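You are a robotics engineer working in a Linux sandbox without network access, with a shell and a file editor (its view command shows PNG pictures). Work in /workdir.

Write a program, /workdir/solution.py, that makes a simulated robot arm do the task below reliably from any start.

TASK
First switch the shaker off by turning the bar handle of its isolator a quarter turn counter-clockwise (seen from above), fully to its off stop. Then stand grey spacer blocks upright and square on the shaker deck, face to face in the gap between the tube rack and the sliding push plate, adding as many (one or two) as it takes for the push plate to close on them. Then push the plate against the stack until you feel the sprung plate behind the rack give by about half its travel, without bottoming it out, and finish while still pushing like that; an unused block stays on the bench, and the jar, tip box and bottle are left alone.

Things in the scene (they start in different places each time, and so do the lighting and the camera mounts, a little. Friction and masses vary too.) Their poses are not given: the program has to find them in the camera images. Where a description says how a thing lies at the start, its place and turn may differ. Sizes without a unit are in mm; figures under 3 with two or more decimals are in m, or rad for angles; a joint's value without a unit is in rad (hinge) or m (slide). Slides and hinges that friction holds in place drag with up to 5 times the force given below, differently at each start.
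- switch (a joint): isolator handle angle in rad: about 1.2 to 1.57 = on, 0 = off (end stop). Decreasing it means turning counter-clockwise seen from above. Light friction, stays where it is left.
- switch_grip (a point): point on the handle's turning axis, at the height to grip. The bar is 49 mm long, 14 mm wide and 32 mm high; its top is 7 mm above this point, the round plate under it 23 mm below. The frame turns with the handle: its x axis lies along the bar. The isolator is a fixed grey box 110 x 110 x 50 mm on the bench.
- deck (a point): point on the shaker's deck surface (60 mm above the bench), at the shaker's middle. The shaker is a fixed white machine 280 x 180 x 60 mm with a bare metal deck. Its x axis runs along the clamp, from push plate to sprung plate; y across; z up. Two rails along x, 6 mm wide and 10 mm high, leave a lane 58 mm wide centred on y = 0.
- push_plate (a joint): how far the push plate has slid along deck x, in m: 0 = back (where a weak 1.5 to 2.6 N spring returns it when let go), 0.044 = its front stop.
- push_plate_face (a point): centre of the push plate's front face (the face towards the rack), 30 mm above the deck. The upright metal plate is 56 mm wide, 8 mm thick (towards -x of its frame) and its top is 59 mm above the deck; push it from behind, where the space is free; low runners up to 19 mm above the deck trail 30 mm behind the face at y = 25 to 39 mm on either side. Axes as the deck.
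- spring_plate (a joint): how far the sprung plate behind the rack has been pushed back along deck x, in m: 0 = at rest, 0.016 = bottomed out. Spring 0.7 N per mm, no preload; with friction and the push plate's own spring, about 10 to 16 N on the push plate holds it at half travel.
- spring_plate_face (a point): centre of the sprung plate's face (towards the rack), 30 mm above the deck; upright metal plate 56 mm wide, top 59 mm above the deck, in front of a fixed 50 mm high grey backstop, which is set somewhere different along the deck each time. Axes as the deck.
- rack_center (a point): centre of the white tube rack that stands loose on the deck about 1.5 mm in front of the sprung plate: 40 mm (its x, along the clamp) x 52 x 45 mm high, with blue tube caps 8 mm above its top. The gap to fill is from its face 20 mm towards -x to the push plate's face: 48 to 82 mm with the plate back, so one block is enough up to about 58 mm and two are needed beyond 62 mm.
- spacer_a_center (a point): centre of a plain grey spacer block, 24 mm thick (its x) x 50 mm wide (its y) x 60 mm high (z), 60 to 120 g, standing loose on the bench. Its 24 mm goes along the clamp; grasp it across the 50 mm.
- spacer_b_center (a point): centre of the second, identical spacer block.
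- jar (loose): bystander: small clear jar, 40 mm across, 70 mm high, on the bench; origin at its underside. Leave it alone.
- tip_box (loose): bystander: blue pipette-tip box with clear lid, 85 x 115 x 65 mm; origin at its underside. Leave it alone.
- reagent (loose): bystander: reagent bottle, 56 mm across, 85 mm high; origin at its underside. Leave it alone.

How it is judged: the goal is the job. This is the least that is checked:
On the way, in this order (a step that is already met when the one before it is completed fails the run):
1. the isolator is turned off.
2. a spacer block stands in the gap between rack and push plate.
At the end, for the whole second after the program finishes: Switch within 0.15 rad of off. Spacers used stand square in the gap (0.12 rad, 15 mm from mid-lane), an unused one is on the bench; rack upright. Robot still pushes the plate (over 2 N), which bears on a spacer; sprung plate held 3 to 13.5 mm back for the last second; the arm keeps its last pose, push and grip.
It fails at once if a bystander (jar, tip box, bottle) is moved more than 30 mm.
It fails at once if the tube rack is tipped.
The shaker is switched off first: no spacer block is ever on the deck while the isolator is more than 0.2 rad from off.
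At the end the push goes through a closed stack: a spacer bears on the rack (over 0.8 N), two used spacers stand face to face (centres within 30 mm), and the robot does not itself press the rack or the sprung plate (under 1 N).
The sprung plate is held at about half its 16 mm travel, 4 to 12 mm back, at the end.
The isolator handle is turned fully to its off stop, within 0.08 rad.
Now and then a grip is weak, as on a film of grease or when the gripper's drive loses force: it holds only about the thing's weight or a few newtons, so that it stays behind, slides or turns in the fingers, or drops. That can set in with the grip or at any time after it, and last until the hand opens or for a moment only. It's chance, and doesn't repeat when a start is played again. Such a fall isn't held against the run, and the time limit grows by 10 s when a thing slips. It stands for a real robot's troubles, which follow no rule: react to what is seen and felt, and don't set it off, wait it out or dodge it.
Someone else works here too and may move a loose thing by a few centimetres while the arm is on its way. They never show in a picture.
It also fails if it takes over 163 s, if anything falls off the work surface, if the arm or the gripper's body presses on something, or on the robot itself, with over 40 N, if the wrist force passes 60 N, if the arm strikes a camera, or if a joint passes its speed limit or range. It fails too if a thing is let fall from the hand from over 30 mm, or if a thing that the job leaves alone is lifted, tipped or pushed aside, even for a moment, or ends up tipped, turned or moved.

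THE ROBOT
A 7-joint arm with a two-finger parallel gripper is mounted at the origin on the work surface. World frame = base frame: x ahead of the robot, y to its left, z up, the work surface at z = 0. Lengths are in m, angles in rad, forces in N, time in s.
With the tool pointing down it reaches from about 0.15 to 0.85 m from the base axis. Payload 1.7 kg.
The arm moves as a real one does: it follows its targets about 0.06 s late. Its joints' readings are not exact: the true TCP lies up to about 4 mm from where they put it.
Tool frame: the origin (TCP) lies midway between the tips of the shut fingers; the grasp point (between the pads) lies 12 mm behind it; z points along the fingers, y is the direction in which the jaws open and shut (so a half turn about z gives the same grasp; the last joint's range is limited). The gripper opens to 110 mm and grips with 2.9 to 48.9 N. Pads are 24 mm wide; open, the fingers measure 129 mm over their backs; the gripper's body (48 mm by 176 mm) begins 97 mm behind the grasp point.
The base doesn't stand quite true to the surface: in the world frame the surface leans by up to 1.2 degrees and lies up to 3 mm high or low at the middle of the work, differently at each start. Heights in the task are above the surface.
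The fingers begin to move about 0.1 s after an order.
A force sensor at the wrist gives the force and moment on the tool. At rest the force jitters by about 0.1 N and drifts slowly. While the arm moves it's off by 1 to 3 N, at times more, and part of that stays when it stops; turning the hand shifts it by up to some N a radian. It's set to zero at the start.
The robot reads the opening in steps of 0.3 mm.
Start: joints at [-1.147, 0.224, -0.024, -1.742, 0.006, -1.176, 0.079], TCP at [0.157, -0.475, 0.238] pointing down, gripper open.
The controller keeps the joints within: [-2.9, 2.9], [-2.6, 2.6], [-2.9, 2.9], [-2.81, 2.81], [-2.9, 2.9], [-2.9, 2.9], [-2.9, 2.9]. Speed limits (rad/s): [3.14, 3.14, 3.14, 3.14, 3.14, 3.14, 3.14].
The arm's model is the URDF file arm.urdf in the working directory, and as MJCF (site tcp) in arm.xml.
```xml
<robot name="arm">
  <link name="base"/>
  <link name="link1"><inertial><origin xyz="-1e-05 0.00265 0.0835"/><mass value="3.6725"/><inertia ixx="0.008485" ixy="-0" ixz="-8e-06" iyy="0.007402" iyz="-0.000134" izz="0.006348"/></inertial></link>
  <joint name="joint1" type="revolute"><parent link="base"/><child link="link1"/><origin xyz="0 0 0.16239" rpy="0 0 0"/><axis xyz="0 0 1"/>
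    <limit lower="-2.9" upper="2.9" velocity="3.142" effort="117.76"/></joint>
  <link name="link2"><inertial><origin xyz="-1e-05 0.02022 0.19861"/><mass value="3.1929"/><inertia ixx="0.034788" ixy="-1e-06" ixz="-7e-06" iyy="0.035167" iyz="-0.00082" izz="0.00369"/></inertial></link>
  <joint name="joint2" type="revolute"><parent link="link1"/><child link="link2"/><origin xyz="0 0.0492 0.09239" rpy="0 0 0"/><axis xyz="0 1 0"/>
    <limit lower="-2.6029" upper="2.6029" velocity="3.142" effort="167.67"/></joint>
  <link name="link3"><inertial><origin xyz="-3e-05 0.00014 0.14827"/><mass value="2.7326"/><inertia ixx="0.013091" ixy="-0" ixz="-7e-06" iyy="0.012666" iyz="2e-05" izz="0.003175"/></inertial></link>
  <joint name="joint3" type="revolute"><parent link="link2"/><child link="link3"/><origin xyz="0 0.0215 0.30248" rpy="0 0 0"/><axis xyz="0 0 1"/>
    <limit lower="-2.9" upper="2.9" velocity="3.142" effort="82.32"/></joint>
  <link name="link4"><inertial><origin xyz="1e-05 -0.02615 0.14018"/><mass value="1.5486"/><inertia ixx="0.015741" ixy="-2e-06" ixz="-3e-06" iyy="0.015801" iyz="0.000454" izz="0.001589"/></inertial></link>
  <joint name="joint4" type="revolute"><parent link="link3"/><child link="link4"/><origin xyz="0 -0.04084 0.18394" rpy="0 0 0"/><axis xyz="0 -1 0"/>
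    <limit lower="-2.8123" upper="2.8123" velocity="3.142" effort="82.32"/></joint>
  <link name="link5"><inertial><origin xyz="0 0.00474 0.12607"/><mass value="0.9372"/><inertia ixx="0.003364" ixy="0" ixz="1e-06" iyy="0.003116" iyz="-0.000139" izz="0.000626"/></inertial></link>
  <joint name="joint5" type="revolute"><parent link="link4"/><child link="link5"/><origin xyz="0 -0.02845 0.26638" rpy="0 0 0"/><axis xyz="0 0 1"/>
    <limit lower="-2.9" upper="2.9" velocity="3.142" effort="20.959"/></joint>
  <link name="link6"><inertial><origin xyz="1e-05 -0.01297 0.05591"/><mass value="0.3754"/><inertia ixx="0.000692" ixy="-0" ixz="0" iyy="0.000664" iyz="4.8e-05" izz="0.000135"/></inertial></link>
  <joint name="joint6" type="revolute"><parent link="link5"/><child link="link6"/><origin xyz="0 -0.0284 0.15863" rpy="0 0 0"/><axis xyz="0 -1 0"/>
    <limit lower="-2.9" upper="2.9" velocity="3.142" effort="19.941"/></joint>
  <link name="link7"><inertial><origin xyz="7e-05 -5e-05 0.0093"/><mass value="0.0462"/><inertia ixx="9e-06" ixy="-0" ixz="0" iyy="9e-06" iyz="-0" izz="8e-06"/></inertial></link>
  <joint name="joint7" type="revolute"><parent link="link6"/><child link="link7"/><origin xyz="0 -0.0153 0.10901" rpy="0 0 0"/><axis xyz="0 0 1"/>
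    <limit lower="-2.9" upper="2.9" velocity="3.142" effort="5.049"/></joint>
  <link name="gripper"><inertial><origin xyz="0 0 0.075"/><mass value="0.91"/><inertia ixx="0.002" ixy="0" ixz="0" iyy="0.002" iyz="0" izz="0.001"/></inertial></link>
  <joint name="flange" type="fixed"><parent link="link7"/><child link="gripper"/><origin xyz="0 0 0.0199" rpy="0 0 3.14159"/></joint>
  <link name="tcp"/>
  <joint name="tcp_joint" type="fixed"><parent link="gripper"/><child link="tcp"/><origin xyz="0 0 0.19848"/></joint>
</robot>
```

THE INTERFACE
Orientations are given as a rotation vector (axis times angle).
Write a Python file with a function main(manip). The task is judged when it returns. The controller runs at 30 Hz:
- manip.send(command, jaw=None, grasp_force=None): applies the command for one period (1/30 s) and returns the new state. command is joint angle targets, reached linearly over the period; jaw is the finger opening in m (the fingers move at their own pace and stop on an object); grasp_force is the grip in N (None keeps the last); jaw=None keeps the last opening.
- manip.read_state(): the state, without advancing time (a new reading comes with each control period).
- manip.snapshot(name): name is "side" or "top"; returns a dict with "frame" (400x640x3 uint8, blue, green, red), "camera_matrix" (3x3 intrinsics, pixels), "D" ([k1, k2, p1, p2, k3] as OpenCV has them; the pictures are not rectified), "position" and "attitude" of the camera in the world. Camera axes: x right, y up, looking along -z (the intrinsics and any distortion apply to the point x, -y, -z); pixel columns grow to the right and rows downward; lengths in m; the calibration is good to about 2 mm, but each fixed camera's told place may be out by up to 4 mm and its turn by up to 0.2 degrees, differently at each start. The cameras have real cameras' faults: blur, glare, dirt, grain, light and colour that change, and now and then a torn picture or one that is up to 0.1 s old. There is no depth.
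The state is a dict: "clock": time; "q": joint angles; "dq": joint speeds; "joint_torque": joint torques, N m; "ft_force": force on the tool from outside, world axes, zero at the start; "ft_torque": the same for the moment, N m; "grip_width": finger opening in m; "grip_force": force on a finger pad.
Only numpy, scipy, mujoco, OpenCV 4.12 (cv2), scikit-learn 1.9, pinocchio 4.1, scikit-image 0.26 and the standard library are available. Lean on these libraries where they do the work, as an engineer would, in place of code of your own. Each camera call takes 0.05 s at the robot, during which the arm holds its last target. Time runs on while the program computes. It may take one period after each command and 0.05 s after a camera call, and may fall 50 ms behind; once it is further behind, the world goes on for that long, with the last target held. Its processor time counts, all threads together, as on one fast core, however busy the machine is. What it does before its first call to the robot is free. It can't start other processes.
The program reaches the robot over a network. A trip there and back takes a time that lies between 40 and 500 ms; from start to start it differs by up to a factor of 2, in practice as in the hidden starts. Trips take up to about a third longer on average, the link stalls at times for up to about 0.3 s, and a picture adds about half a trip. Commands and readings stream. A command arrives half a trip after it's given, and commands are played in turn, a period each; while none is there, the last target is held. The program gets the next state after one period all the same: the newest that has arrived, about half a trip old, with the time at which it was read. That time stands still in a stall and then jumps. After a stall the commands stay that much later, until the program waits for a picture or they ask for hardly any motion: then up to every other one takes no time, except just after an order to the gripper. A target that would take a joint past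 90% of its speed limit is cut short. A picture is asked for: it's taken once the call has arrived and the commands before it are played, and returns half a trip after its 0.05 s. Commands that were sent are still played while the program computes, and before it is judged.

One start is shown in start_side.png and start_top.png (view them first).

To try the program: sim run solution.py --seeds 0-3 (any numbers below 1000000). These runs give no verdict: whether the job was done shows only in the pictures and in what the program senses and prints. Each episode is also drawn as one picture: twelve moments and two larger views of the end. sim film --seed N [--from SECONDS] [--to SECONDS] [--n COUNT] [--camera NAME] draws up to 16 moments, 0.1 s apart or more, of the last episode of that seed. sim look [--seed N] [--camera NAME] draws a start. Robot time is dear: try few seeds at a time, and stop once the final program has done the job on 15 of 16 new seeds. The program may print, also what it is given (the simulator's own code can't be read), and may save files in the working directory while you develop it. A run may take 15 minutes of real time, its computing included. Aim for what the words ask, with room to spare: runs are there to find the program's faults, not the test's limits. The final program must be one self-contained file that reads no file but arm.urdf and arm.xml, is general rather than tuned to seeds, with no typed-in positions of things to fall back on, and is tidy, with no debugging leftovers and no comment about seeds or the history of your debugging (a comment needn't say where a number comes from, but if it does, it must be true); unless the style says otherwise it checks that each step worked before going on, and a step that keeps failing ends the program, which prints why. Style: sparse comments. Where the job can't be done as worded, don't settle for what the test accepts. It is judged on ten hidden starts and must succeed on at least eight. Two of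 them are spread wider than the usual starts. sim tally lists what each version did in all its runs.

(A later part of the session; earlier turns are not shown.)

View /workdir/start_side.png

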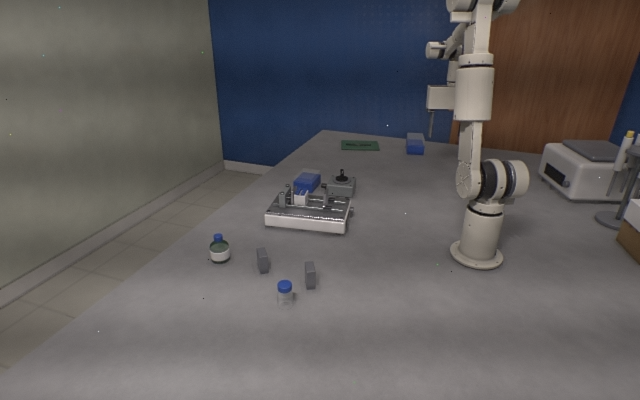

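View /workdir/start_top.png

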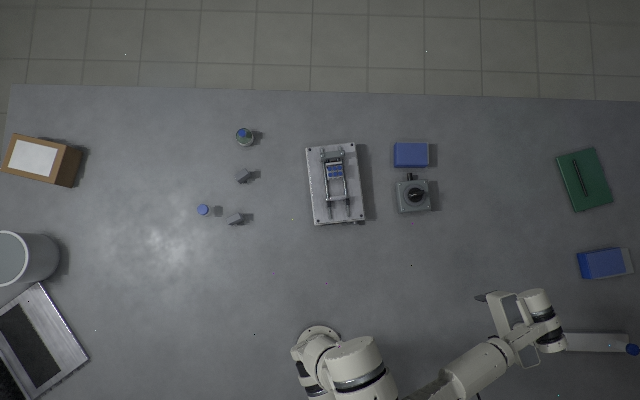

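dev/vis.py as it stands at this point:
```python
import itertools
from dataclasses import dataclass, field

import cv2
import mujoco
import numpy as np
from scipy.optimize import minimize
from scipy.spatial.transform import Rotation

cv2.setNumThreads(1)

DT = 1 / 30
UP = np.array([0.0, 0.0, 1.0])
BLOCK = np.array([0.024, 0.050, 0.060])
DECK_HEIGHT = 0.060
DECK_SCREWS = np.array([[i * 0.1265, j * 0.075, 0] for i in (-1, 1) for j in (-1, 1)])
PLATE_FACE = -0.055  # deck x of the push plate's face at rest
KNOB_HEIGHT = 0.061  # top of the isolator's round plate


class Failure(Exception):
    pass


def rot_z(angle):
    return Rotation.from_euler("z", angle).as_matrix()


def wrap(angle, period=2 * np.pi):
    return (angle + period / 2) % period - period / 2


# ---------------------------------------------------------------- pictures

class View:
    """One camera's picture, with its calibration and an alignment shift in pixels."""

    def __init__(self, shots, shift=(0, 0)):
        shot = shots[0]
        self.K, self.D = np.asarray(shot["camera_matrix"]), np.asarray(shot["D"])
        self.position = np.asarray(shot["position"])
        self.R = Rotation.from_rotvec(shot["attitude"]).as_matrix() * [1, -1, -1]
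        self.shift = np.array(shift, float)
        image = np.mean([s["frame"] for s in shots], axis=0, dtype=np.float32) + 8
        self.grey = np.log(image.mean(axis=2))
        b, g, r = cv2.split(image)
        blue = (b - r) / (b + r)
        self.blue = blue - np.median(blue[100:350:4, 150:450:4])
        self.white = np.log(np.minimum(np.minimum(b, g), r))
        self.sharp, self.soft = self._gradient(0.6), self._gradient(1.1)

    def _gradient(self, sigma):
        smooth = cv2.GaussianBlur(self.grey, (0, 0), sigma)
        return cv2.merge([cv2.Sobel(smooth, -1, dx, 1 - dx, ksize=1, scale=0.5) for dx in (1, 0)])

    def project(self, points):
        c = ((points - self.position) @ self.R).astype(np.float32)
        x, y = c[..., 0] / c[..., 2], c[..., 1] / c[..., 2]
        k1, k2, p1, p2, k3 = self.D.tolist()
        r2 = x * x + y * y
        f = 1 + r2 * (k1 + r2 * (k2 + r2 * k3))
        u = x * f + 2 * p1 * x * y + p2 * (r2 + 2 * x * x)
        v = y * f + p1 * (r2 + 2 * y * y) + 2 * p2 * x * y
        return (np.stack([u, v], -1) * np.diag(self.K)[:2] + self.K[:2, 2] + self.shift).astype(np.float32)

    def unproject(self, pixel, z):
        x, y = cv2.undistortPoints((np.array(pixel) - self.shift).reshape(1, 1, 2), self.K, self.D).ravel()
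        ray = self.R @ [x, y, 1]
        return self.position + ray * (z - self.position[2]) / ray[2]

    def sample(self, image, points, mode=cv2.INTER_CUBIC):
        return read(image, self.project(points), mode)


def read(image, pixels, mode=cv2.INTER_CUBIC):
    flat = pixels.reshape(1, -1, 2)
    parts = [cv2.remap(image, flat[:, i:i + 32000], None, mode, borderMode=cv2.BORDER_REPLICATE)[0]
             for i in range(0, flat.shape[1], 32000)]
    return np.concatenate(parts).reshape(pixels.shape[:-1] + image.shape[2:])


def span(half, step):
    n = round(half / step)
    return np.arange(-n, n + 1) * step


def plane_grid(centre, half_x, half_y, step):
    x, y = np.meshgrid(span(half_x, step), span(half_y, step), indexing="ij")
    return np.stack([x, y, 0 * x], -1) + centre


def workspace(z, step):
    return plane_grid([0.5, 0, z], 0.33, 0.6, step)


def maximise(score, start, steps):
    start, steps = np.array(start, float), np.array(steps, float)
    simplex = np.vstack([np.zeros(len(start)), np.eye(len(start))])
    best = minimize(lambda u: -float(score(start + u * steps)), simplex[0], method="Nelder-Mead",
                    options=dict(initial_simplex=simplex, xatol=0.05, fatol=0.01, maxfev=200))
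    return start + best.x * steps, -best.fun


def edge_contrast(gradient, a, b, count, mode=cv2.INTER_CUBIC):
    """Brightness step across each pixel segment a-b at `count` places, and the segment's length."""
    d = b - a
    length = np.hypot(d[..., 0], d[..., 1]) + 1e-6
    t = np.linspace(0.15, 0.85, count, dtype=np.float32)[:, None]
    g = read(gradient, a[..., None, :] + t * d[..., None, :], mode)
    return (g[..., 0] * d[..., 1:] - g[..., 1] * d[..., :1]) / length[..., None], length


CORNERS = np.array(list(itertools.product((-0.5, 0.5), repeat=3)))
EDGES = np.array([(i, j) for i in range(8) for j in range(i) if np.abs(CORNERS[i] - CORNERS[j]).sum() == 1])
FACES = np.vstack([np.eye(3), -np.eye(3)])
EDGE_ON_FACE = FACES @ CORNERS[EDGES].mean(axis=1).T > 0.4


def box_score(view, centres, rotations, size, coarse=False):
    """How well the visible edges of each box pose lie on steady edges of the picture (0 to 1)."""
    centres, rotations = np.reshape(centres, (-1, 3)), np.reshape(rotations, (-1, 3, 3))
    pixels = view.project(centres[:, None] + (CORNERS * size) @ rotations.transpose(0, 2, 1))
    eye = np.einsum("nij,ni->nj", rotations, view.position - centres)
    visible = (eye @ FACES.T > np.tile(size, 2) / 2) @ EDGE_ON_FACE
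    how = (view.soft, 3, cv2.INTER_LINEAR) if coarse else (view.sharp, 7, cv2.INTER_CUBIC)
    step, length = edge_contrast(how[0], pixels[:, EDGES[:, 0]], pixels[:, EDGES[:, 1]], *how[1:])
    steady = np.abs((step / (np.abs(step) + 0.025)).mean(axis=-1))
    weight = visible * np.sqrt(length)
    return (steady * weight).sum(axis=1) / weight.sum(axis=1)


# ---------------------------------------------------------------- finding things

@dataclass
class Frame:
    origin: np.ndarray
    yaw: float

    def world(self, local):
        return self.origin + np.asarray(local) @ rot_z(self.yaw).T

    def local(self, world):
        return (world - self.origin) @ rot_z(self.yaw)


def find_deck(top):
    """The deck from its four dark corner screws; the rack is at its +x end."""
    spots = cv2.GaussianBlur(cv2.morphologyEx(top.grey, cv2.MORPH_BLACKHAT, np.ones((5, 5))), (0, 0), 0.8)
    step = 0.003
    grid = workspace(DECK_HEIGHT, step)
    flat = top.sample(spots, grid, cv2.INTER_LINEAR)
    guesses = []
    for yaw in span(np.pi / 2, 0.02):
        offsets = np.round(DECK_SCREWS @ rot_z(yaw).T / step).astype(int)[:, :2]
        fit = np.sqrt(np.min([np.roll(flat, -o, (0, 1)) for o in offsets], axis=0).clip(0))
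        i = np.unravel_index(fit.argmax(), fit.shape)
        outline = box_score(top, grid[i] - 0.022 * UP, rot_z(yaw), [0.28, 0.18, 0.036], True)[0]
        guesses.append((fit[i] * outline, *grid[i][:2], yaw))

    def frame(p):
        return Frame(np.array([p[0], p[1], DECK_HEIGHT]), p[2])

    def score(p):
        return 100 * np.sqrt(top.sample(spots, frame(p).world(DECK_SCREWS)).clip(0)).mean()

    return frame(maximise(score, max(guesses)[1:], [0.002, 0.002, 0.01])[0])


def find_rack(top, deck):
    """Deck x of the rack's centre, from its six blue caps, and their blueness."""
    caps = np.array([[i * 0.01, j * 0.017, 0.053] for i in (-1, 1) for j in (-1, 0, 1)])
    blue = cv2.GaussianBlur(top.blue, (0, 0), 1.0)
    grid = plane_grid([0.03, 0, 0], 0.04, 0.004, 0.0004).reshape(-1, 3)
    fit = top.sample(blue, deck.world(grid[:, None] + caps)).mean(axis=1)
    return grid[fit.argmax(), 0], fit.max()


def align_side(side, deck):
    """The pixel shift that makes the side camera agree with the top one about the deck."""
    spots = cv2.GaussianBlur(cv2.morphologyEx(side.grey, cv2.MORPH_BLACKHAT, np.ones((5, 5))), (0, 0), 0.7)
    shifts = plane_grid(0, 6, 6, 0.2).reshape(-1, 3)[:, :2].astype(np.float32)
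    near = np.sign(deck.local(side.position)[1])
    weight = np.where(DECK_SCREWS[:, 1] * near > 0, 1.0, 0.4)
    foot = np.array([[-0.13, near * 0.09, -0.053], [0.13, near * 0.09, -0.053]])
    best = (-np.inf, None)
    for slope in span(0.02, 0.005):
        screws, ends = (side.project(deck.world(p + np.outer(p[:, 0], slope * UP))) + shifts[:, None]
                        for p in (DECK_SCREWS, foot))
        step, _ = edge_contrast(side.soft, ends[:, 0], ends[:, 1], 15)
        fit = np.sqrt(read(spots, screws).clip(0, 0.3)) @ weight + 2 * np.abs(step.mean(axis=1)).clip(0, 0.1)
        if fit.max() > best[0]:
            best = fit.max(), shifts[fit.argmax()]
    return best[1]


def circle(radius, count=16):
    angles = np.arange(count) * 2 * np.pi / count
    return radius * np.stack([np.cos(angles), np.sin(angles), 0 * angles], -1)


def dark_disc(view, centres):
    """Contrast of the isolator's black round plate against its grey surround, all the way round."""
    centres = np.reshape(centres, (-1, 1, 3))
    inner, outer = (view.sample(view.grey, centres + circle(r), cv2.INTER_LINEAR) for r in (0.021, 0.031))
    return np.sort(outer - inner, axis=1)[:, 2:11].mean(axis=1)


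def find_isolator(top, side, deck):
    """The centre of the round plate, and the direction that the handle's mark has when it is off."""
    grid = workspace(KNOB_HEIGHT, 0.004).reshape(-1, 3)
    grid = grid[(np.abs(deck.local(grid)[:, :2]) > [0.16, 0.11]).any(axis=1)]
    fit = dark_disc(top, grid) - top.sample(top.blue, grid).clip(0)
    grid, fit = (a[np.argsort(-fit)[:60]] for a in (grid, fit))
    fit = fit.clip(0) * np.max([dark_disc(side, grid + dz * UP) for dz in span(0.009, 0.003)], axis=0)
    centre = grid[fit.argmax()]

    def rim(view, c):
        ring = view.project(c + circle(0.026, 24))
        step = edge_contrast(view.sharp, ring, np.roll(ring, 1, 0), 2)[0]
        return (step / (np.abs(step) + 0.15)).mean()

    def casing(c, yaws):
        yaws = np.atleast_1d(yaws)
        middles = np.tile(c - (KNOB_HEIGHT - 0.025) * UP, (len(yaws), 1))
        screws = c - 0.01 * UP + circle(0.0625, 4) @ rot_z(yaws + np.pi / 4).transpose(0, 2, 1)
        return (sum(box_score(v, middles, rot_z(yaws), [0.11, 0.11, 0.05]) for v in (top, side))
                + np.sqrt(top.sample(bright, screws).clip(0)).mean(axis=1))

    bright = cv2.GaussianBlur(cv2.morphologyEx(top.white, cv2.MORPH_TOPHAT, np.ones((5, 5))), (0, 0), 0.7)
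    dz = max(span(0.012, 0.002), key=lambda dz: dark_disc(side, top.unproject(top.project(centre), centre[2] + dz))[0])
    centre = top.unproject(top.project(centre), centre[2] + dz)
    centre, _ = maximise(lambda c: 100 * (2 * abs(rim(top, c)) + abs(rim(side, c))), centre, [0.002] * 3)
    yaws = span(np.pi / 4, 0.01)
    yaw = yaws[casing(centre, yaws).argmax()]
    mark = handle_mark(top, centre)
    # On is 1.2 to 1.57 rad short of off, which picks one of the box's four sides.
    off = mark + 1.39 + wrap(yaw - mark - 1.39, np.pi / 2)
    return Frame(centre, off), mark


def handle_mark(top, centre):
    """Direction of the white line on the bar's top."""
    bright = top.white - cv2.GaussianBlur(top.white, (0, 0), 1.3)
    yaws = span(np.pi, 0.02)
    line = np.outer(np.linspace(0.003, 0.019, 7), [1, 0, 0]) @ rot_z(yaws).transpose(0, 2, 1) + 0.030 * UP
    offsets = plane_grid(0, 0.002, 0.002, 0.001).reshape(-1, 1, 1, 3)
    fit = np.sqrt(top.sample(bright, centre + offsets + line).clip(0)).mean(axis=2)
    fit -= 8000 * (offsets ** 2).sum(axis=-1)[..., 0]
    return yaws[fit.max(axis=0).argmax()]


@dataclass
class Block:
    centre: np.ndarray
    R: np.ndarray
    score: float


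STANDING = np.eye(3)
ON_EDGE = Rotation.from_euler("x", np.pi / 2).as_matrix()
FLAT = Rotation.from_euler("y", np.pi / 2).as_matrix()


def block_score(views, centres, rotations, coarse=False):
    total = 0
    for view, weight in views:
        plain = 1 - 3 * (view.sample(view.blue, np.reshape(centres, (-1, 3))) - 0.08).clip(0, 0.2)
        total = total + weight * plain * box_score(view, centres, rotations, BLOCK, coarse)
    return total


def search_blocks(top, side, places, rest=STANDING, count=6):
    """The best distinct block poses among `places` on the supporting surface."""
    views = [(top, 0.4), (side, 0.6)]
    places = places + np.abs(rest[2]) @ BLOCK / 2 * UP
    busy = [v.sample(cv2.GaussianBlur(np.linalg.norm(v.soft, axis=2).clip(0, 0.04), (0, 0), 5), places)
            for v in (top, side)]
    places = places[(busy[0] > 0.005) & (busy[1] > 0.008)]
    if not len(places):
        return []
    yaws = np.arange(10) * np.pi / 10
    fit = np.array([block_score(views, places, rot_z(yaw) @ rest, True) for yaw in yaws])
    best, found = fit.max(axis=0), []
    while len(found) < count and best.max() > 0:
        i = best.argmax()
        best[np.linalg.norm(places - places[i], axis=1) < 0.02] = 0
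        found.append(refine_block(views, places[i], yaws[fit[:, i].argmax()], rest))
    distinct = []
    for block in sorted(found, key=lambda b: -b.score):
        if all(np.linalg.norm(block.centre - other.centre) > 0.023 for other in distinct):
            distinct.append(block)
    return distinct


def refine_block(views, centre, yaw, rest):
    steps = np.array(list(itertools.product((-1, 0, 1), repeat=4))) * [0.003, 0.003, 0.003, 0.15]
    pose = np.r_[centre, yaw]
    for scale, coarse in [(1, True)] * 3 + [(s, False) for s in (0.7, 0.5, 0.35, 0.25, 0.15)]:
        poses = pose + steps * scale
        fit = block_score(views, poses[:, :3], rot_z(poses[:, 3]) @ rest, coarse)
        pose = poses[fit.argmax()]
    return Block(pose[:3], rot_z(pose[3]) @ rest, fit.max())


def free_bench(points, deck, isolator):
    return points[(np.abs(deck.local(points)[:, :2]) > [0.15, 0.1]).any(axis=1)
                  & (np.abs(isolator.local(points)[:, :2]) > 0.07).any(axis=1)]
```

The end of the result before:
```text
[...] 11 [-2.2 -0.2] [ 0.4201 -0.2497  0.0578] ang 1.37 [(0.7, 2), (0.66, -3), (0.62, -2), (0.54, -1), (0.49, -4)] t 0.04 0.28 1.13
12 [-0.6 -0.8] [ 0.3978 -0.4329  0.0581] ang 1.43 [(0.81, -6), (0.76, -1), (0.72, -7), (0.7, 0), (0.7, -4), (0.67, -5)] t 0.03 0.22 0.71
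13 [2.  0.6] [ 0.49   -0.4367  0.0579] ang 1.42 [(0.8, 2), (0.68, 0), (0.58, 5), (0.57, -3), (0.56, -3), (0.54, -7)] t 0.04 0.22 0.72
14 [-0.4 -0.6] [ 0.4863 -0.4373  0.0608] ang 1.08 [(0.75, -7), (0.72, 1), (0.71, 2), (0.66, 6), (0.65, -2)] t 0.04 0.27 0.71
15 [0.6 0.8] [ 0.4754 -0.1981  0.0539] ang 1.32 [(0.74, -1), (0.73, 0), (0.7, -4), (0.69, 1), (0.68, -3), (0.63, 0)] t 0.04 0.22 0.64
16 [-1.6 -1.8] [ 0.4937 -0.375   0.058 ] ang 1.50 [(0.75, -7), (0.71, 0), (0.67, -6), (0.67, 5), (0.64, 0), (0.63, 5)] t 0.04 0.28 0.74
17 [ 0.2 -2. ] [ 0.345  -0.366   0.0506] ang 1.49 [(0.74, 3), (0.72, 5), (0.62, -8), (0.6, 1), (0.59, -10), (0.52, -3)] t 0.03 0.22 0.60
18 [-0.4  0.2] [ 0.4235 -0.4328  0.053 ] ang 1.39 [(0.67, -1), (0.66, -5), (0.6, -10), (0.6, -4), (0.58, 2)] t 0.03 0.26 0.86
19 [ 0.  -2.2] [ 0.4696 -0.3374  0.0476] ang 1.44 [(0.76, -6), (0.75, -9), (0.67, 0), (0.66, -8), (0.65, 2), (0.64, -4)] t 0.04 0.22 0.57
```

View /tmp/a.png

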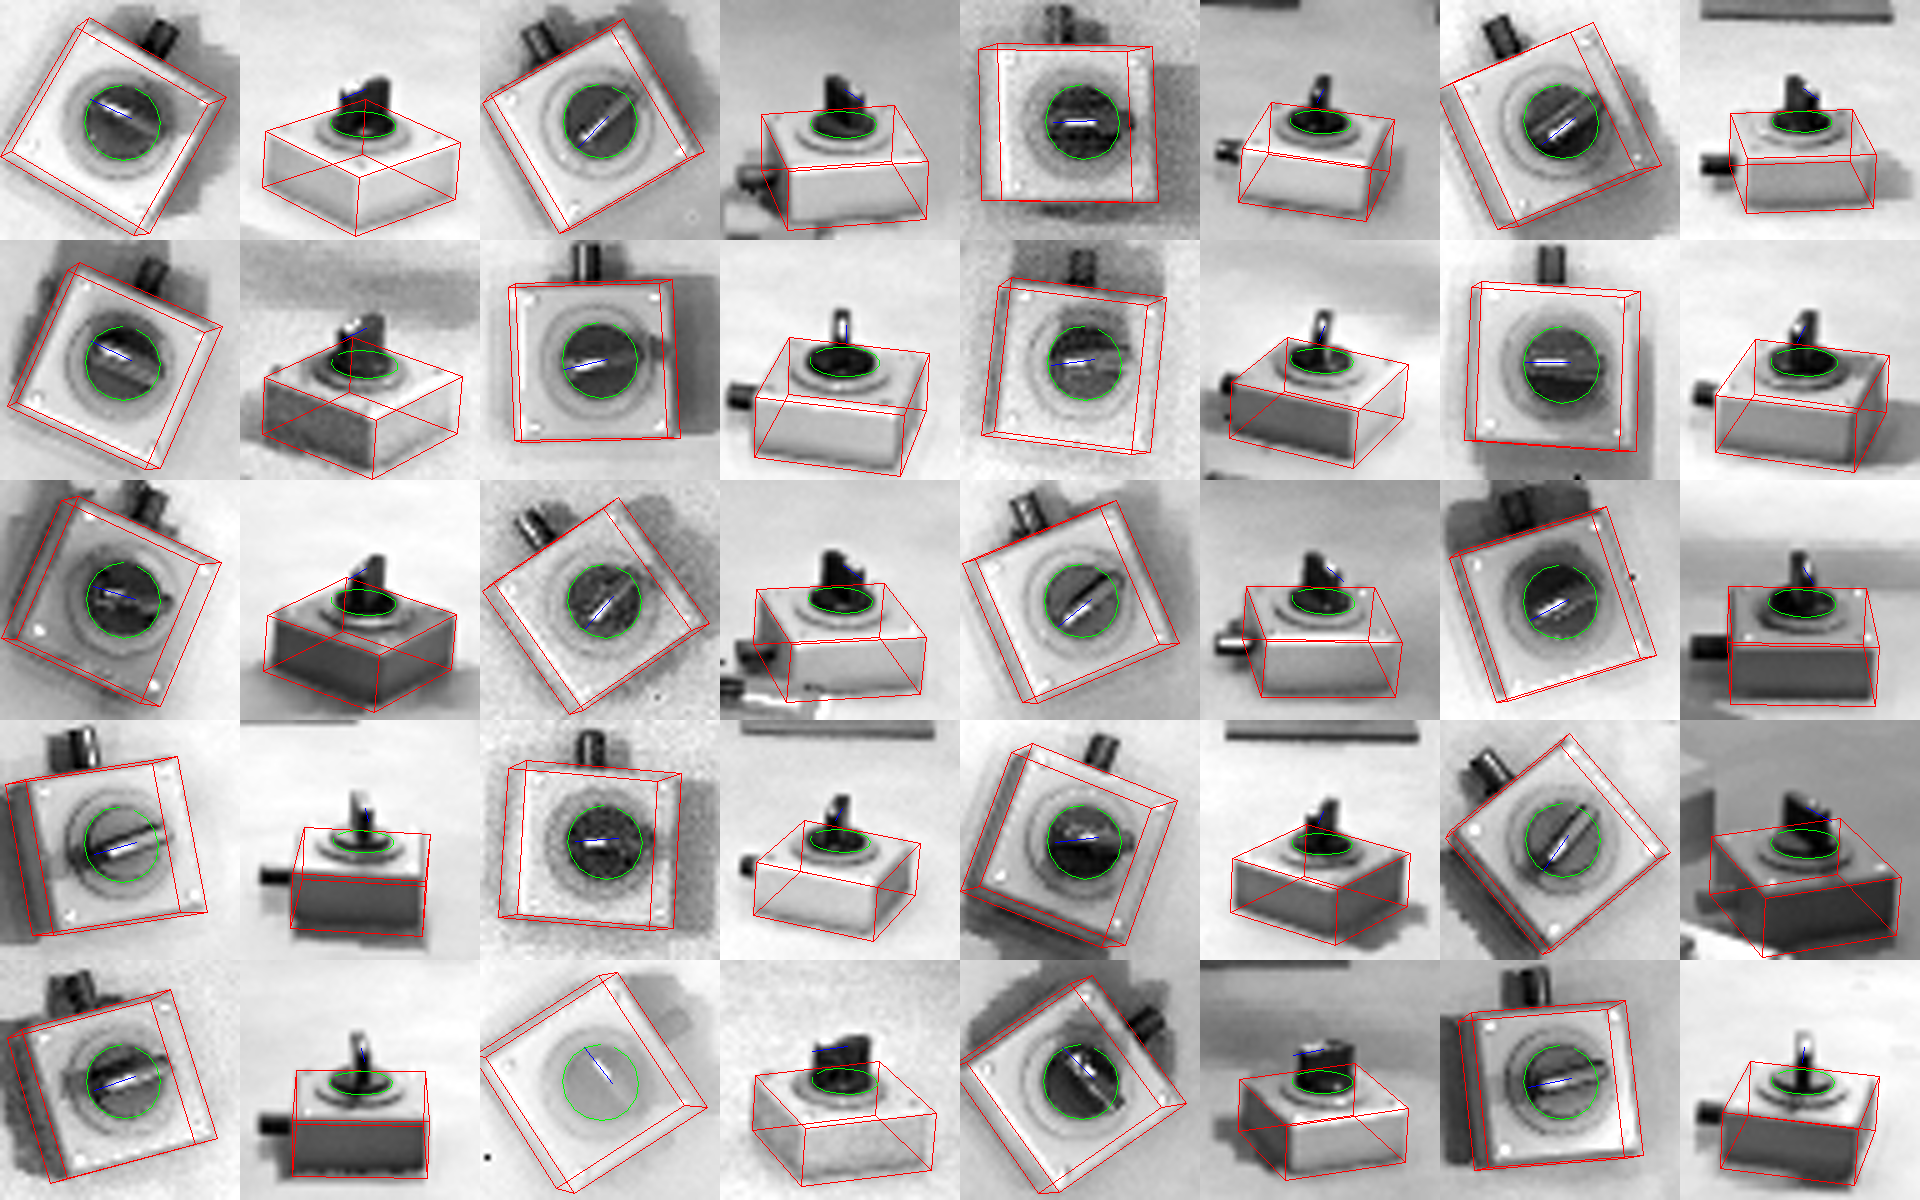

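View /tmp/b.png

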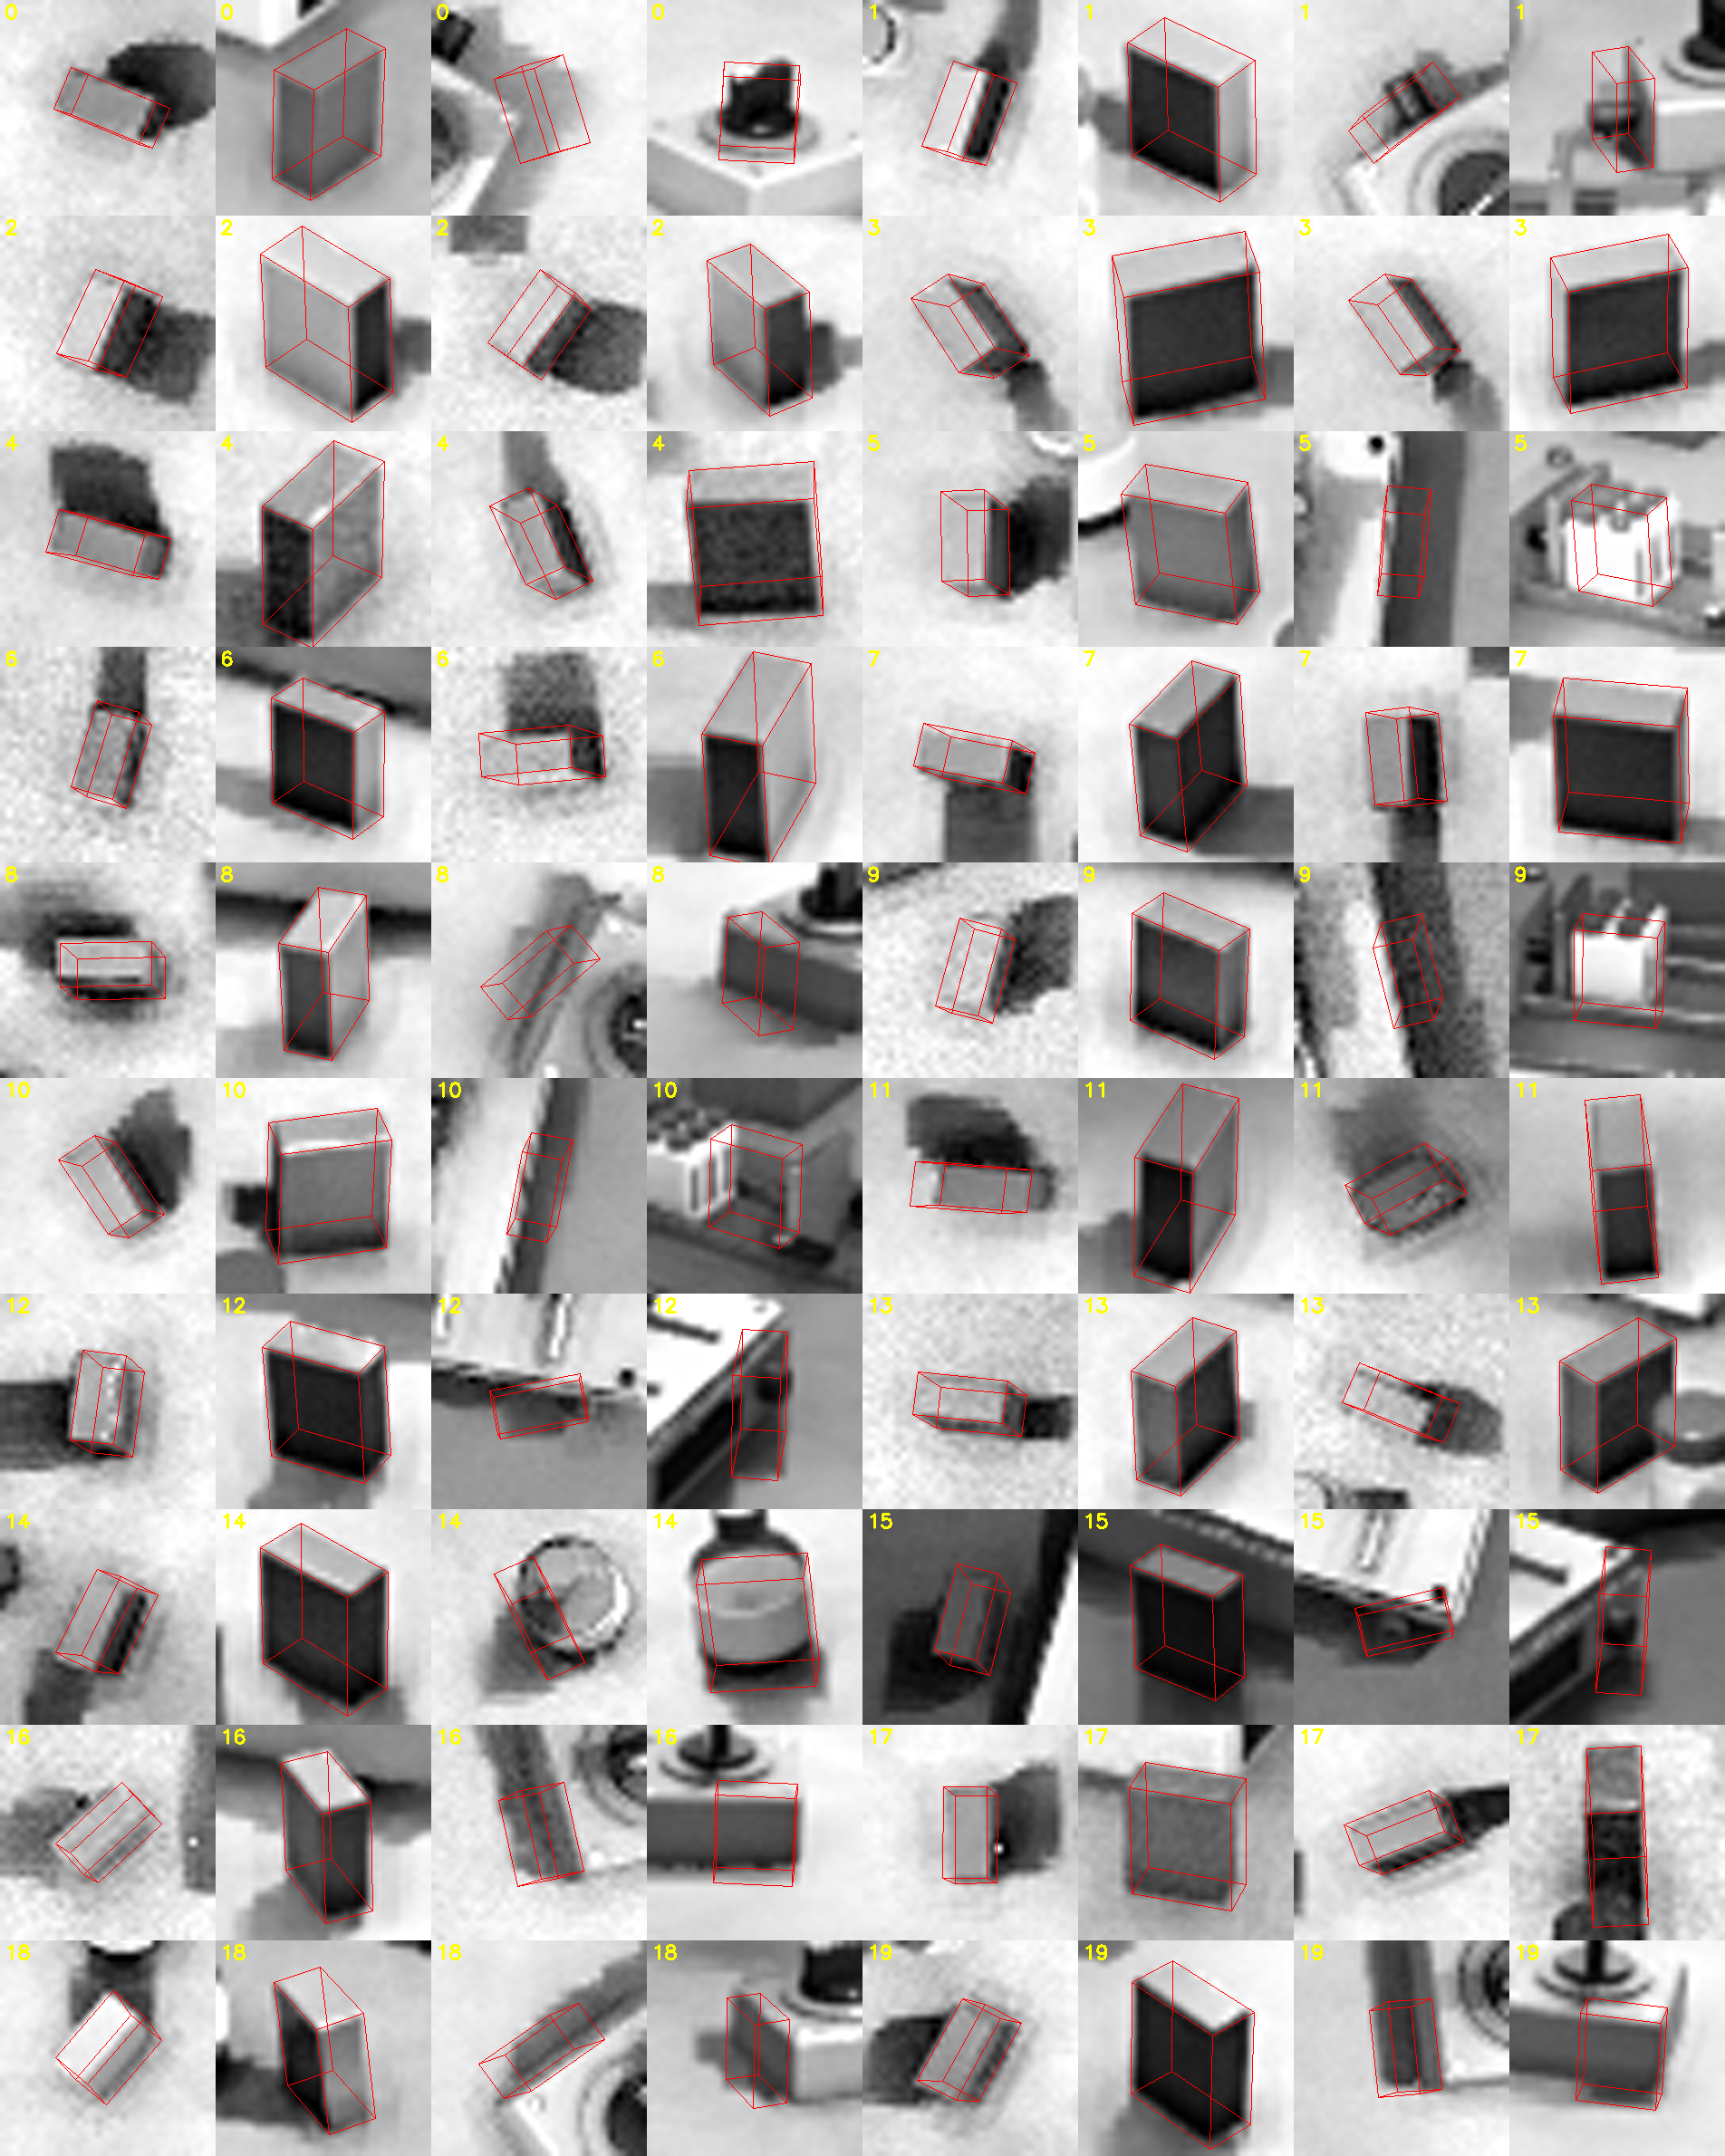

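```bash
cd /workdir; python - <<'E'
s=open('dev/vis.py').read()
s=s.replace("KNOB_HEIGHT = 0.061","KNOB_HEIGHT = 0.056")
a=s.index("def edge_contrast"); b=s.index("# ---------------------------------------------------------------- finding")
s=s[:a]+'''def edge_contrast(gradient, a, b, count, mode=cv2.INTER_CUBIC):
    """Brightness slope across and along each pixel segment a-b, at `count` places."""
    d = b - a
    t = np.linspace(0.15, 0.85, count, dtype=np.float32)[:, None]
    g = read(gradient, a[..., None, :] + t * d[..., None, :], mode)
    d = d / (np.hypot(d[..., :1], d[..., 1:]) + 1e-6)
    return g[..., 0] * d[..., 1:] - g[..., 1] * d[..., :1], g[..., 0] * d[..., :1] + g[..., 1] * d[..., 1:]


CORNERS = np.array(list(itertools.product((-0.5, 0.5), repeat=3)))
EDGES = np.array([(i, j) for i in range(8) for j in range(i) if np.abs(CORNERS[i] - CORNERS[j]).sum() == 1])
FACES = np.vstack([np.eye(3), -np.eye(3)])
EDGE_ON_FACE = FACES @ CORNERS[EDGES].mean(axis=1).T > 0.4
FACE_CORNERS = np.array([np.flatnonzero(CORNERS @ normal > 0) for normal in FACES])


def box_score(view, centres, rotations, size, coarse=False, plain=0.0):
    """How well each box pose's visible edges lie on edges of the picture, less `plain` times its faces' texture."""
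    centres, rotations = np.reshape(centres, (-1, 3)), np.reshape(rotations, (-1, 3, 3))
    pixels = view.project(centres[:, None] + (CORNERS * size) @ rotations.transpose(0, 2, 1))
    eye = np.einsum("nij,ni->nj", rotations, view.position - centres)
    facing = (eye @ FACES.T - np.tile(size, 2) / 2).clip(0)
    a, b = pixels[:, EDGES[:, 0]], pixels[:, EDGES[:, 1]]
    how = (view.soft, 3, cv2.INTER_LINEAR) if coarse else (view.sharp, 7, cv2.INTER_CUBIC)
    across, along = edge_contrast(how[0], a, b, *how[1:])
    steady = np.abs((across / (np.abs(across) + 2 * np.abs(along) + 0.02)).mean(axis=-1))
    weight = ((facing > 0) @ EDGE_ON_FACE) * np.sqrt(np.linalg.norm(b - a, axis=-1))
    score = (steady * weight).sum(axis=1) / weight.sum(axis=1)
    if plain:
        corners = pixels[:, FACE_CORNERS]
        inner = 0.4 * corners + 0.6 * corners.mean(axis=2, keepdims=True)
        area = (facing / np.tile(size, 2)) ** 2
        texture = read(view.texture, inner, cv2.INTER_LINEAR).mean(axis=2)
        score -= plain * (texture * area).sum(axis=1) / area.sum(axis=1)
    return score


'''+s[b:]
s=s.replace("self._gradient(1.1)\n","self._gradient(1.1)\n        slope = cv2.magnitude(*cv2.split(self.sharp))\n        self.texture = cv2.blur(slope / (slope + 0.05), (2, 2), anchor=(0, 0)) if False else slope / (slope + 0.05)\n".replace("cv2.blur(slope / (slope + 0.05), (2, 2), anchor=(0, 0)) if False else ",""))
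s=s.replace('''        plain = 1 - 3 * (view.sample(view.blue, np.reshape(centres, (-1, 3))) - 0.08).clip(0, 0.2)
        total = total + weight * plain * box_score(view, centres, rotations, BLOCK, coarse)''','''        blue = (view.sample(view.blue, np.reshape(centres, (-1, 3))) - 0.08).clip(0, 0.2)
        total = total + weight * (box_score(view, centres, rotations, BLOCK, coarse, plain=0.5) - blue)''')
s=s.replace("[v.sample(cv2.GaussianBlur(np.linalg.norm(v.soft, axis=2).clip(0, 0.04), (0, 0), 5), places)","[v.sample(cv2.GaussianBlur(np.linalg.norm(v.soft, axis=2).clip(0, 0.04), (0, 0), 5), places)")
s=s.replace("best.max() > 0:","best.max() > -1:").replace("< 0.02] = 0","< 0.02] = -1")
open('dev/vis.py','w').write(s)
s=open('dev/t2.py').read().replace("-.036*UP","-.031*UP")
open('dev/t2.py','w').write(s)
E
python dev/t2.py
```

View /tmp/b.png

```text
0 [1.2 0. ] [ 0.467  -0.2981  0.0528] ang 1.50 [(0.46, 1), (0.38, 4), (0.29, -2), (0.27, -1), (0.27, -10), (0.19, 4)] t 0.04 0.24 0.64
1 [ 0.  -0.8] [ 0.5051 -0.2462  0.0579] ang 1.29 [(0.44, 2), (0.38, 0), (0.29, -3), (0.25, -2), (0.25, 2)] t 0.03 0.18 0.86
2 [0.  1.2] [ 0.3936 -0.4476  0.0527] ang 1.52 [(0.47, 7), (0.45, 3), (0.23, -12), (0.22, -2), (0.2, -7), (0.2, 1)] t 0.03 0.17 0.82
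3 [0.6 0.2] [ 0.4783 -0.4312  0.0578] ang 1.31 [(0.5, -2), (0.49, -2), (0.27, -2), (0.2, 3), (0.18, -1), (0.17, -2)] t 0.03 0.17 0.65
4 [-0.4  0.6] [ 0.4526 -0.271   0.0595] ang 1.58 [(0.53, 2), (0.49, -1), (0.26, 2), (0.25, 6), (0.24, 6), (0.19, -8)] t 0.03 0.16 1.24
5 [0.6 0.2] [ 0.3669 -0.2084  0.055 ] ang 1.35 [(0.44, 5), (0.43, 5), (0.27, -12), (0.22, 1), (0.2, 12), (0.18, 2)] t 0.03 0.18 0.73
6 [ 0.4 -1.2] [ 0.5085 -0.3304  0.0548] ang 1.28 [(0.46, -3), (0.42, 0), (0.27, 5), (0.25, 3), (0.23, 0), (0.2, -1)] t 0.04 0.20 1.51
7 [-0.4 -1.2] [ 0.3816 -0.2833  0.0476] ang 1.52 [(0.52, 1), (0.5, 1), (0.24, -10), (0.22, 0), (0.22, -1)] t 0.04 0.20 0.85
8 [-0.2 -0.8] [ 0.396  -0.3439  0.0612] ang 1.45 [(0.43, -5), (0.42, -1), (0.28, 0), (0.27, -9), (0.23, -3)] t 0.04 0.20 1.09
9 [-0.4  2.4] [ 0.5104 -0.2802  0.0613] ang 1.36 [(0.43, 0), (0.41, -3), (0.27, 4), (0.25, -5), (0.25, 2), (0.23, -5)] t 0.04 0.21 0.91
10 [0.4 1.2] [ 0.4448 -0.3395  0.0592] ang 1.32 [(0.47, 4), (0.38, 3), (0.27, 4), (0.21, -3), (0.21, 3), (0.21, 0)] t 0.03 0.22 1.28
11 [-2.2 -0.2] [ 0.4203 -0.2497  0.0577] ang 1.38 [(0.46, -2), (0.44, -2), (0.28, 7), (0.26, -12), (0.22, 0)] t 0.04 0.20 1.57
12 [-0.6 -0.8] [ 0.3958 -0.4116  0.0665] ang 1.72 [(0.52, -5), (0.42, 13), (0.41, 2), (0.32, -4), (0.31, 5), (0.24, 1)] t 0.04 0.21 0.98
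13 [2.  0.6] [ 0.4901 -0.4364  0.0583] ang 1.44 [(0.54, 2), (0.38, 1), (0.27, -6), (0.23, -8)] t 0.03 0.21 0.97
14 [-0.4 -0.6] [ 0.4863 -0.4373  0.0608] ang 1.08 [(0.47, -5), (0.42, -1), (0.28, -1), (0.25, 1), (0.25, -1), (0.24, -5)] t 0.03 0.20 0.97
15 [0.6 0.8] [ 0.4755 -0.1982  0.054 ] ang 1.32 [(0.43, 1), (0.42, 0), (0.29, -6), (0.28, 6), (0.26, 2), (0.24, -6)] t 0.06 0.20 0.89
16 [-1.6 -1.8] [ 0.4936 -0.3749  0.0579] ang 1.51 [(0.47, -6), (0.43, -3), (0.29, 3), (0.28, 3), (0.23, 2)] t 0.04 0.20 0.95
17 [ 0.2 -2. ] [ 0.345  -0.3661  0.0504] ang 1.49 [(0.49, 6), (0.47, 0), (0.29, -2), (0.24, -5)] t 0.03 0.14 0.58
18 [-0.4  0.2] [ 0.4234 -0.4326  0.0532] ang 1.42 [(0.41, 2), (0.41, -2), (0.25, 2), (0.2, -2), (0.2, 1)] t 0.02 0.14 0.92
19 [ 0.  -2.2] [ 0.4696 -0.3373  0.0474] ang 1.45 [(0.48, -4), (0.43, -1), (0.3, 4), (0.3, 4)] t 0.04 0.20 0.81
```

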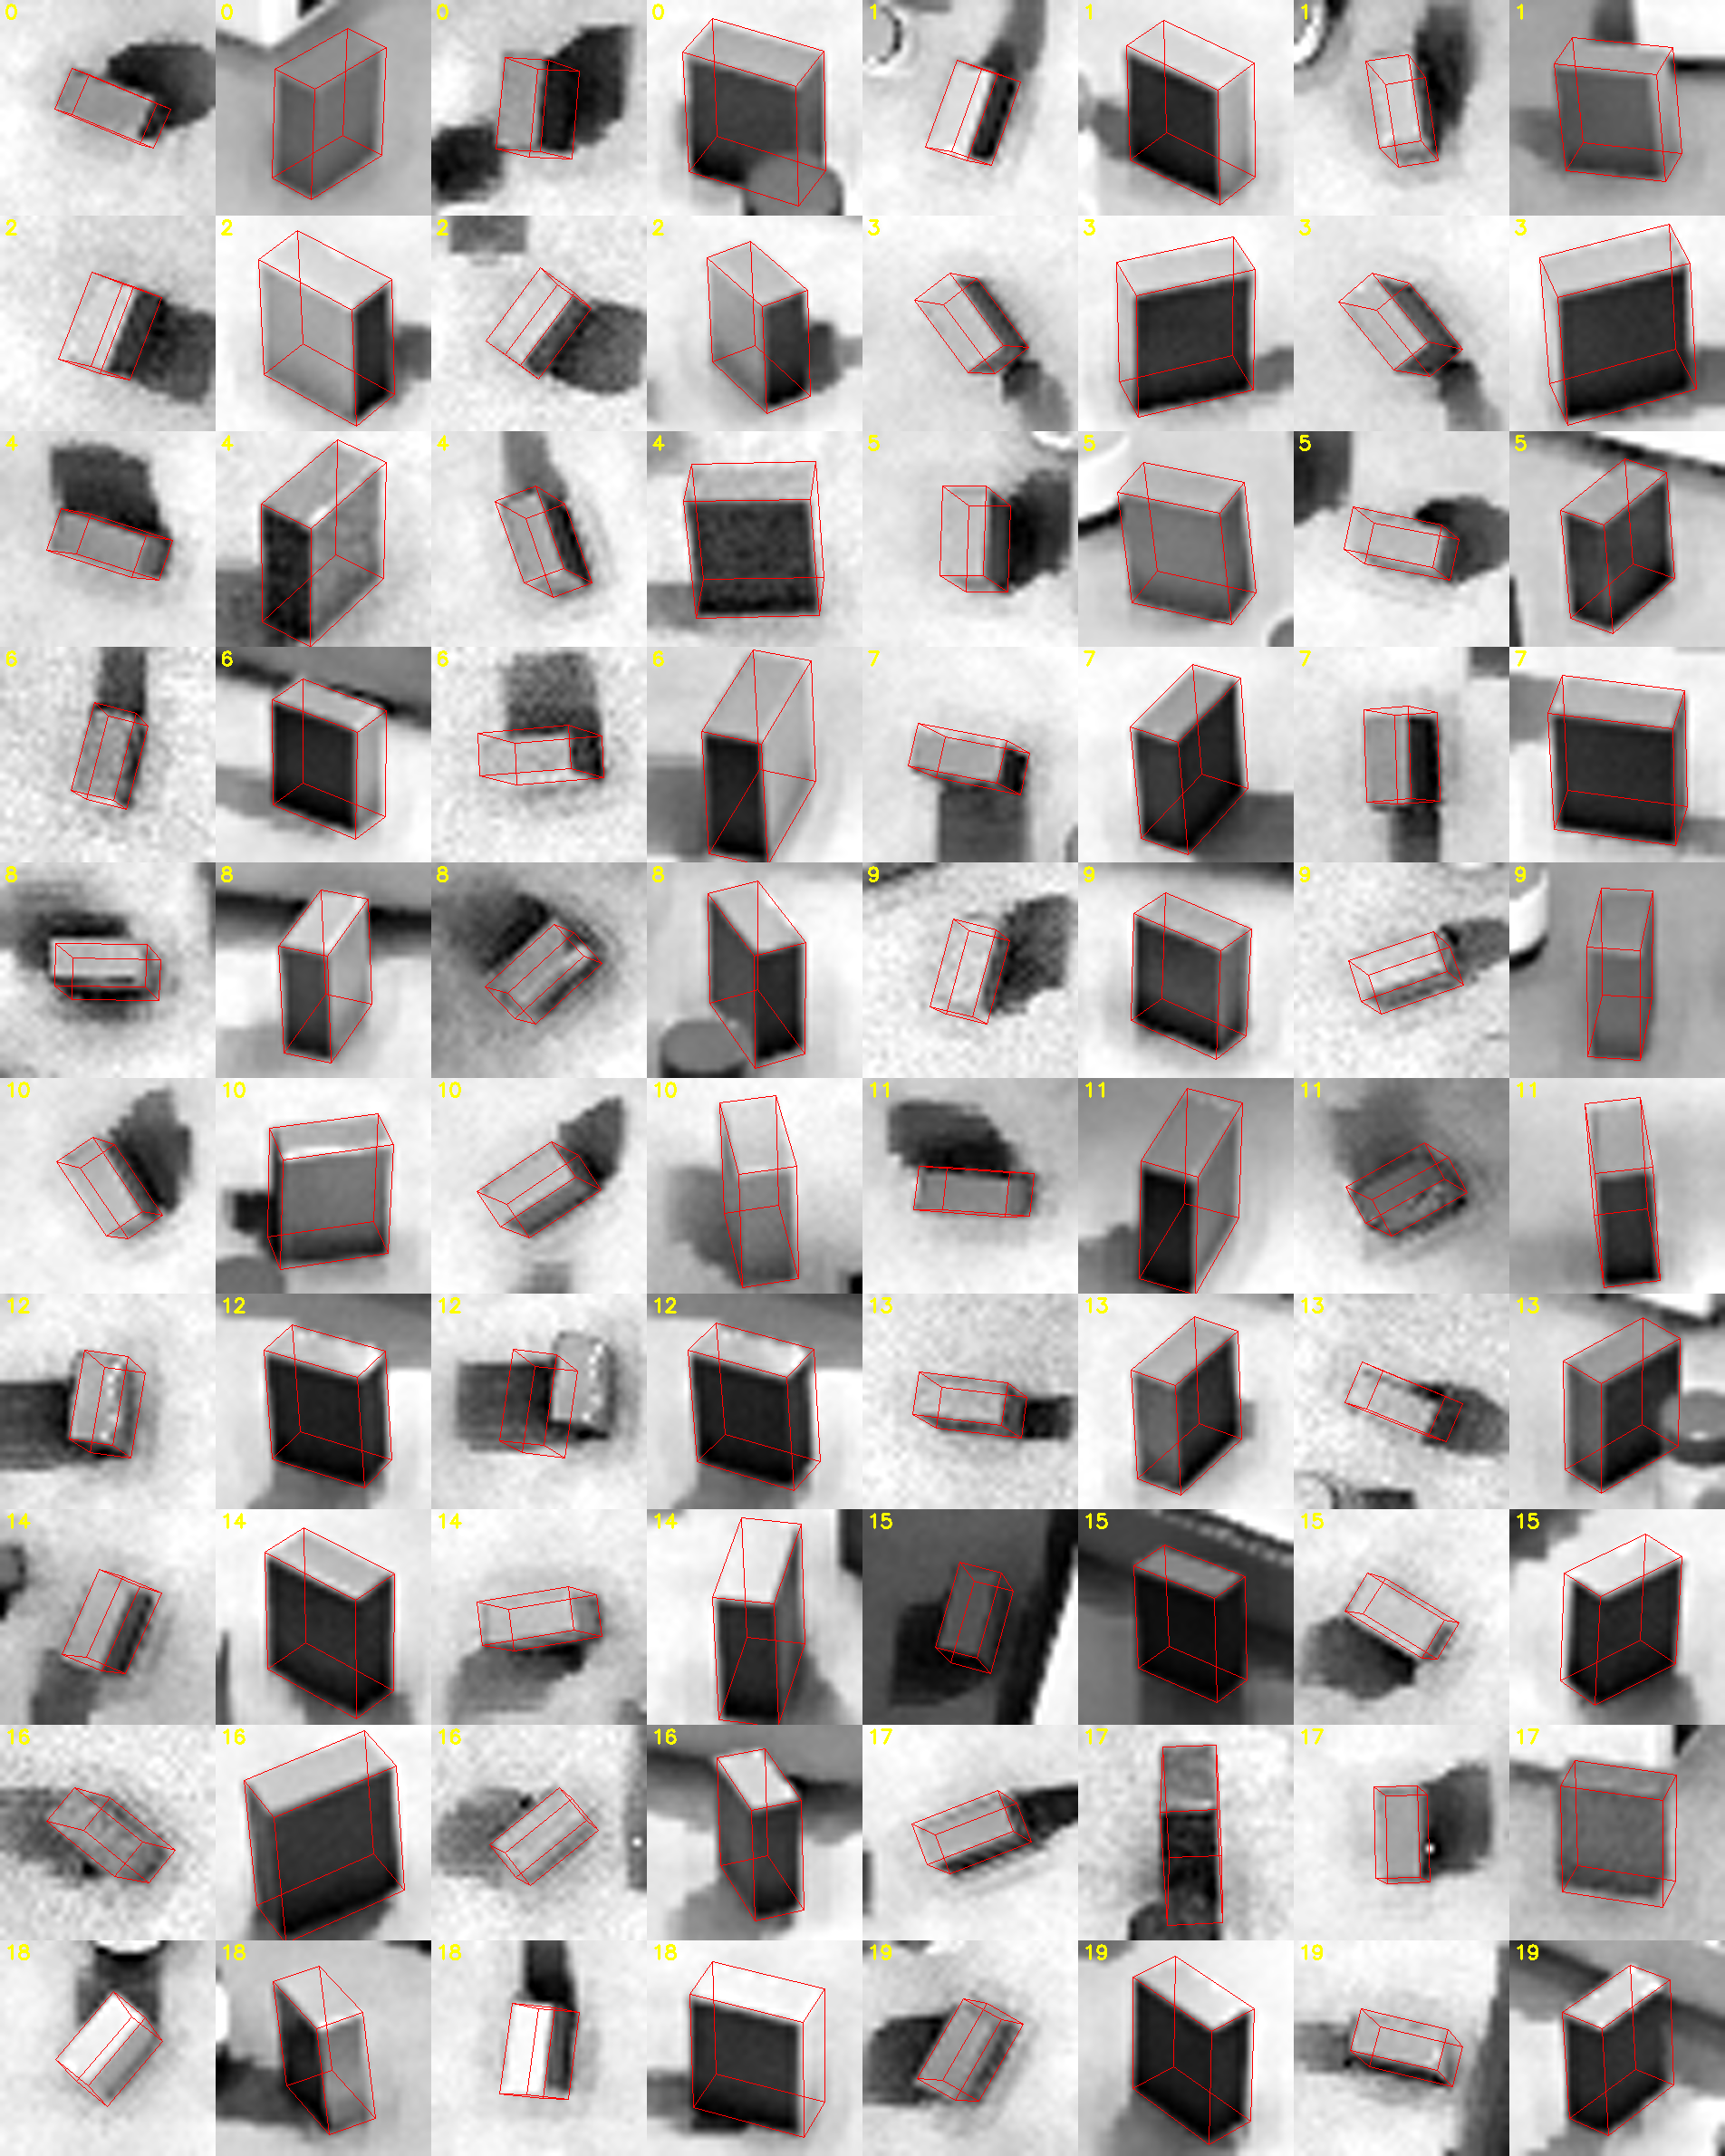

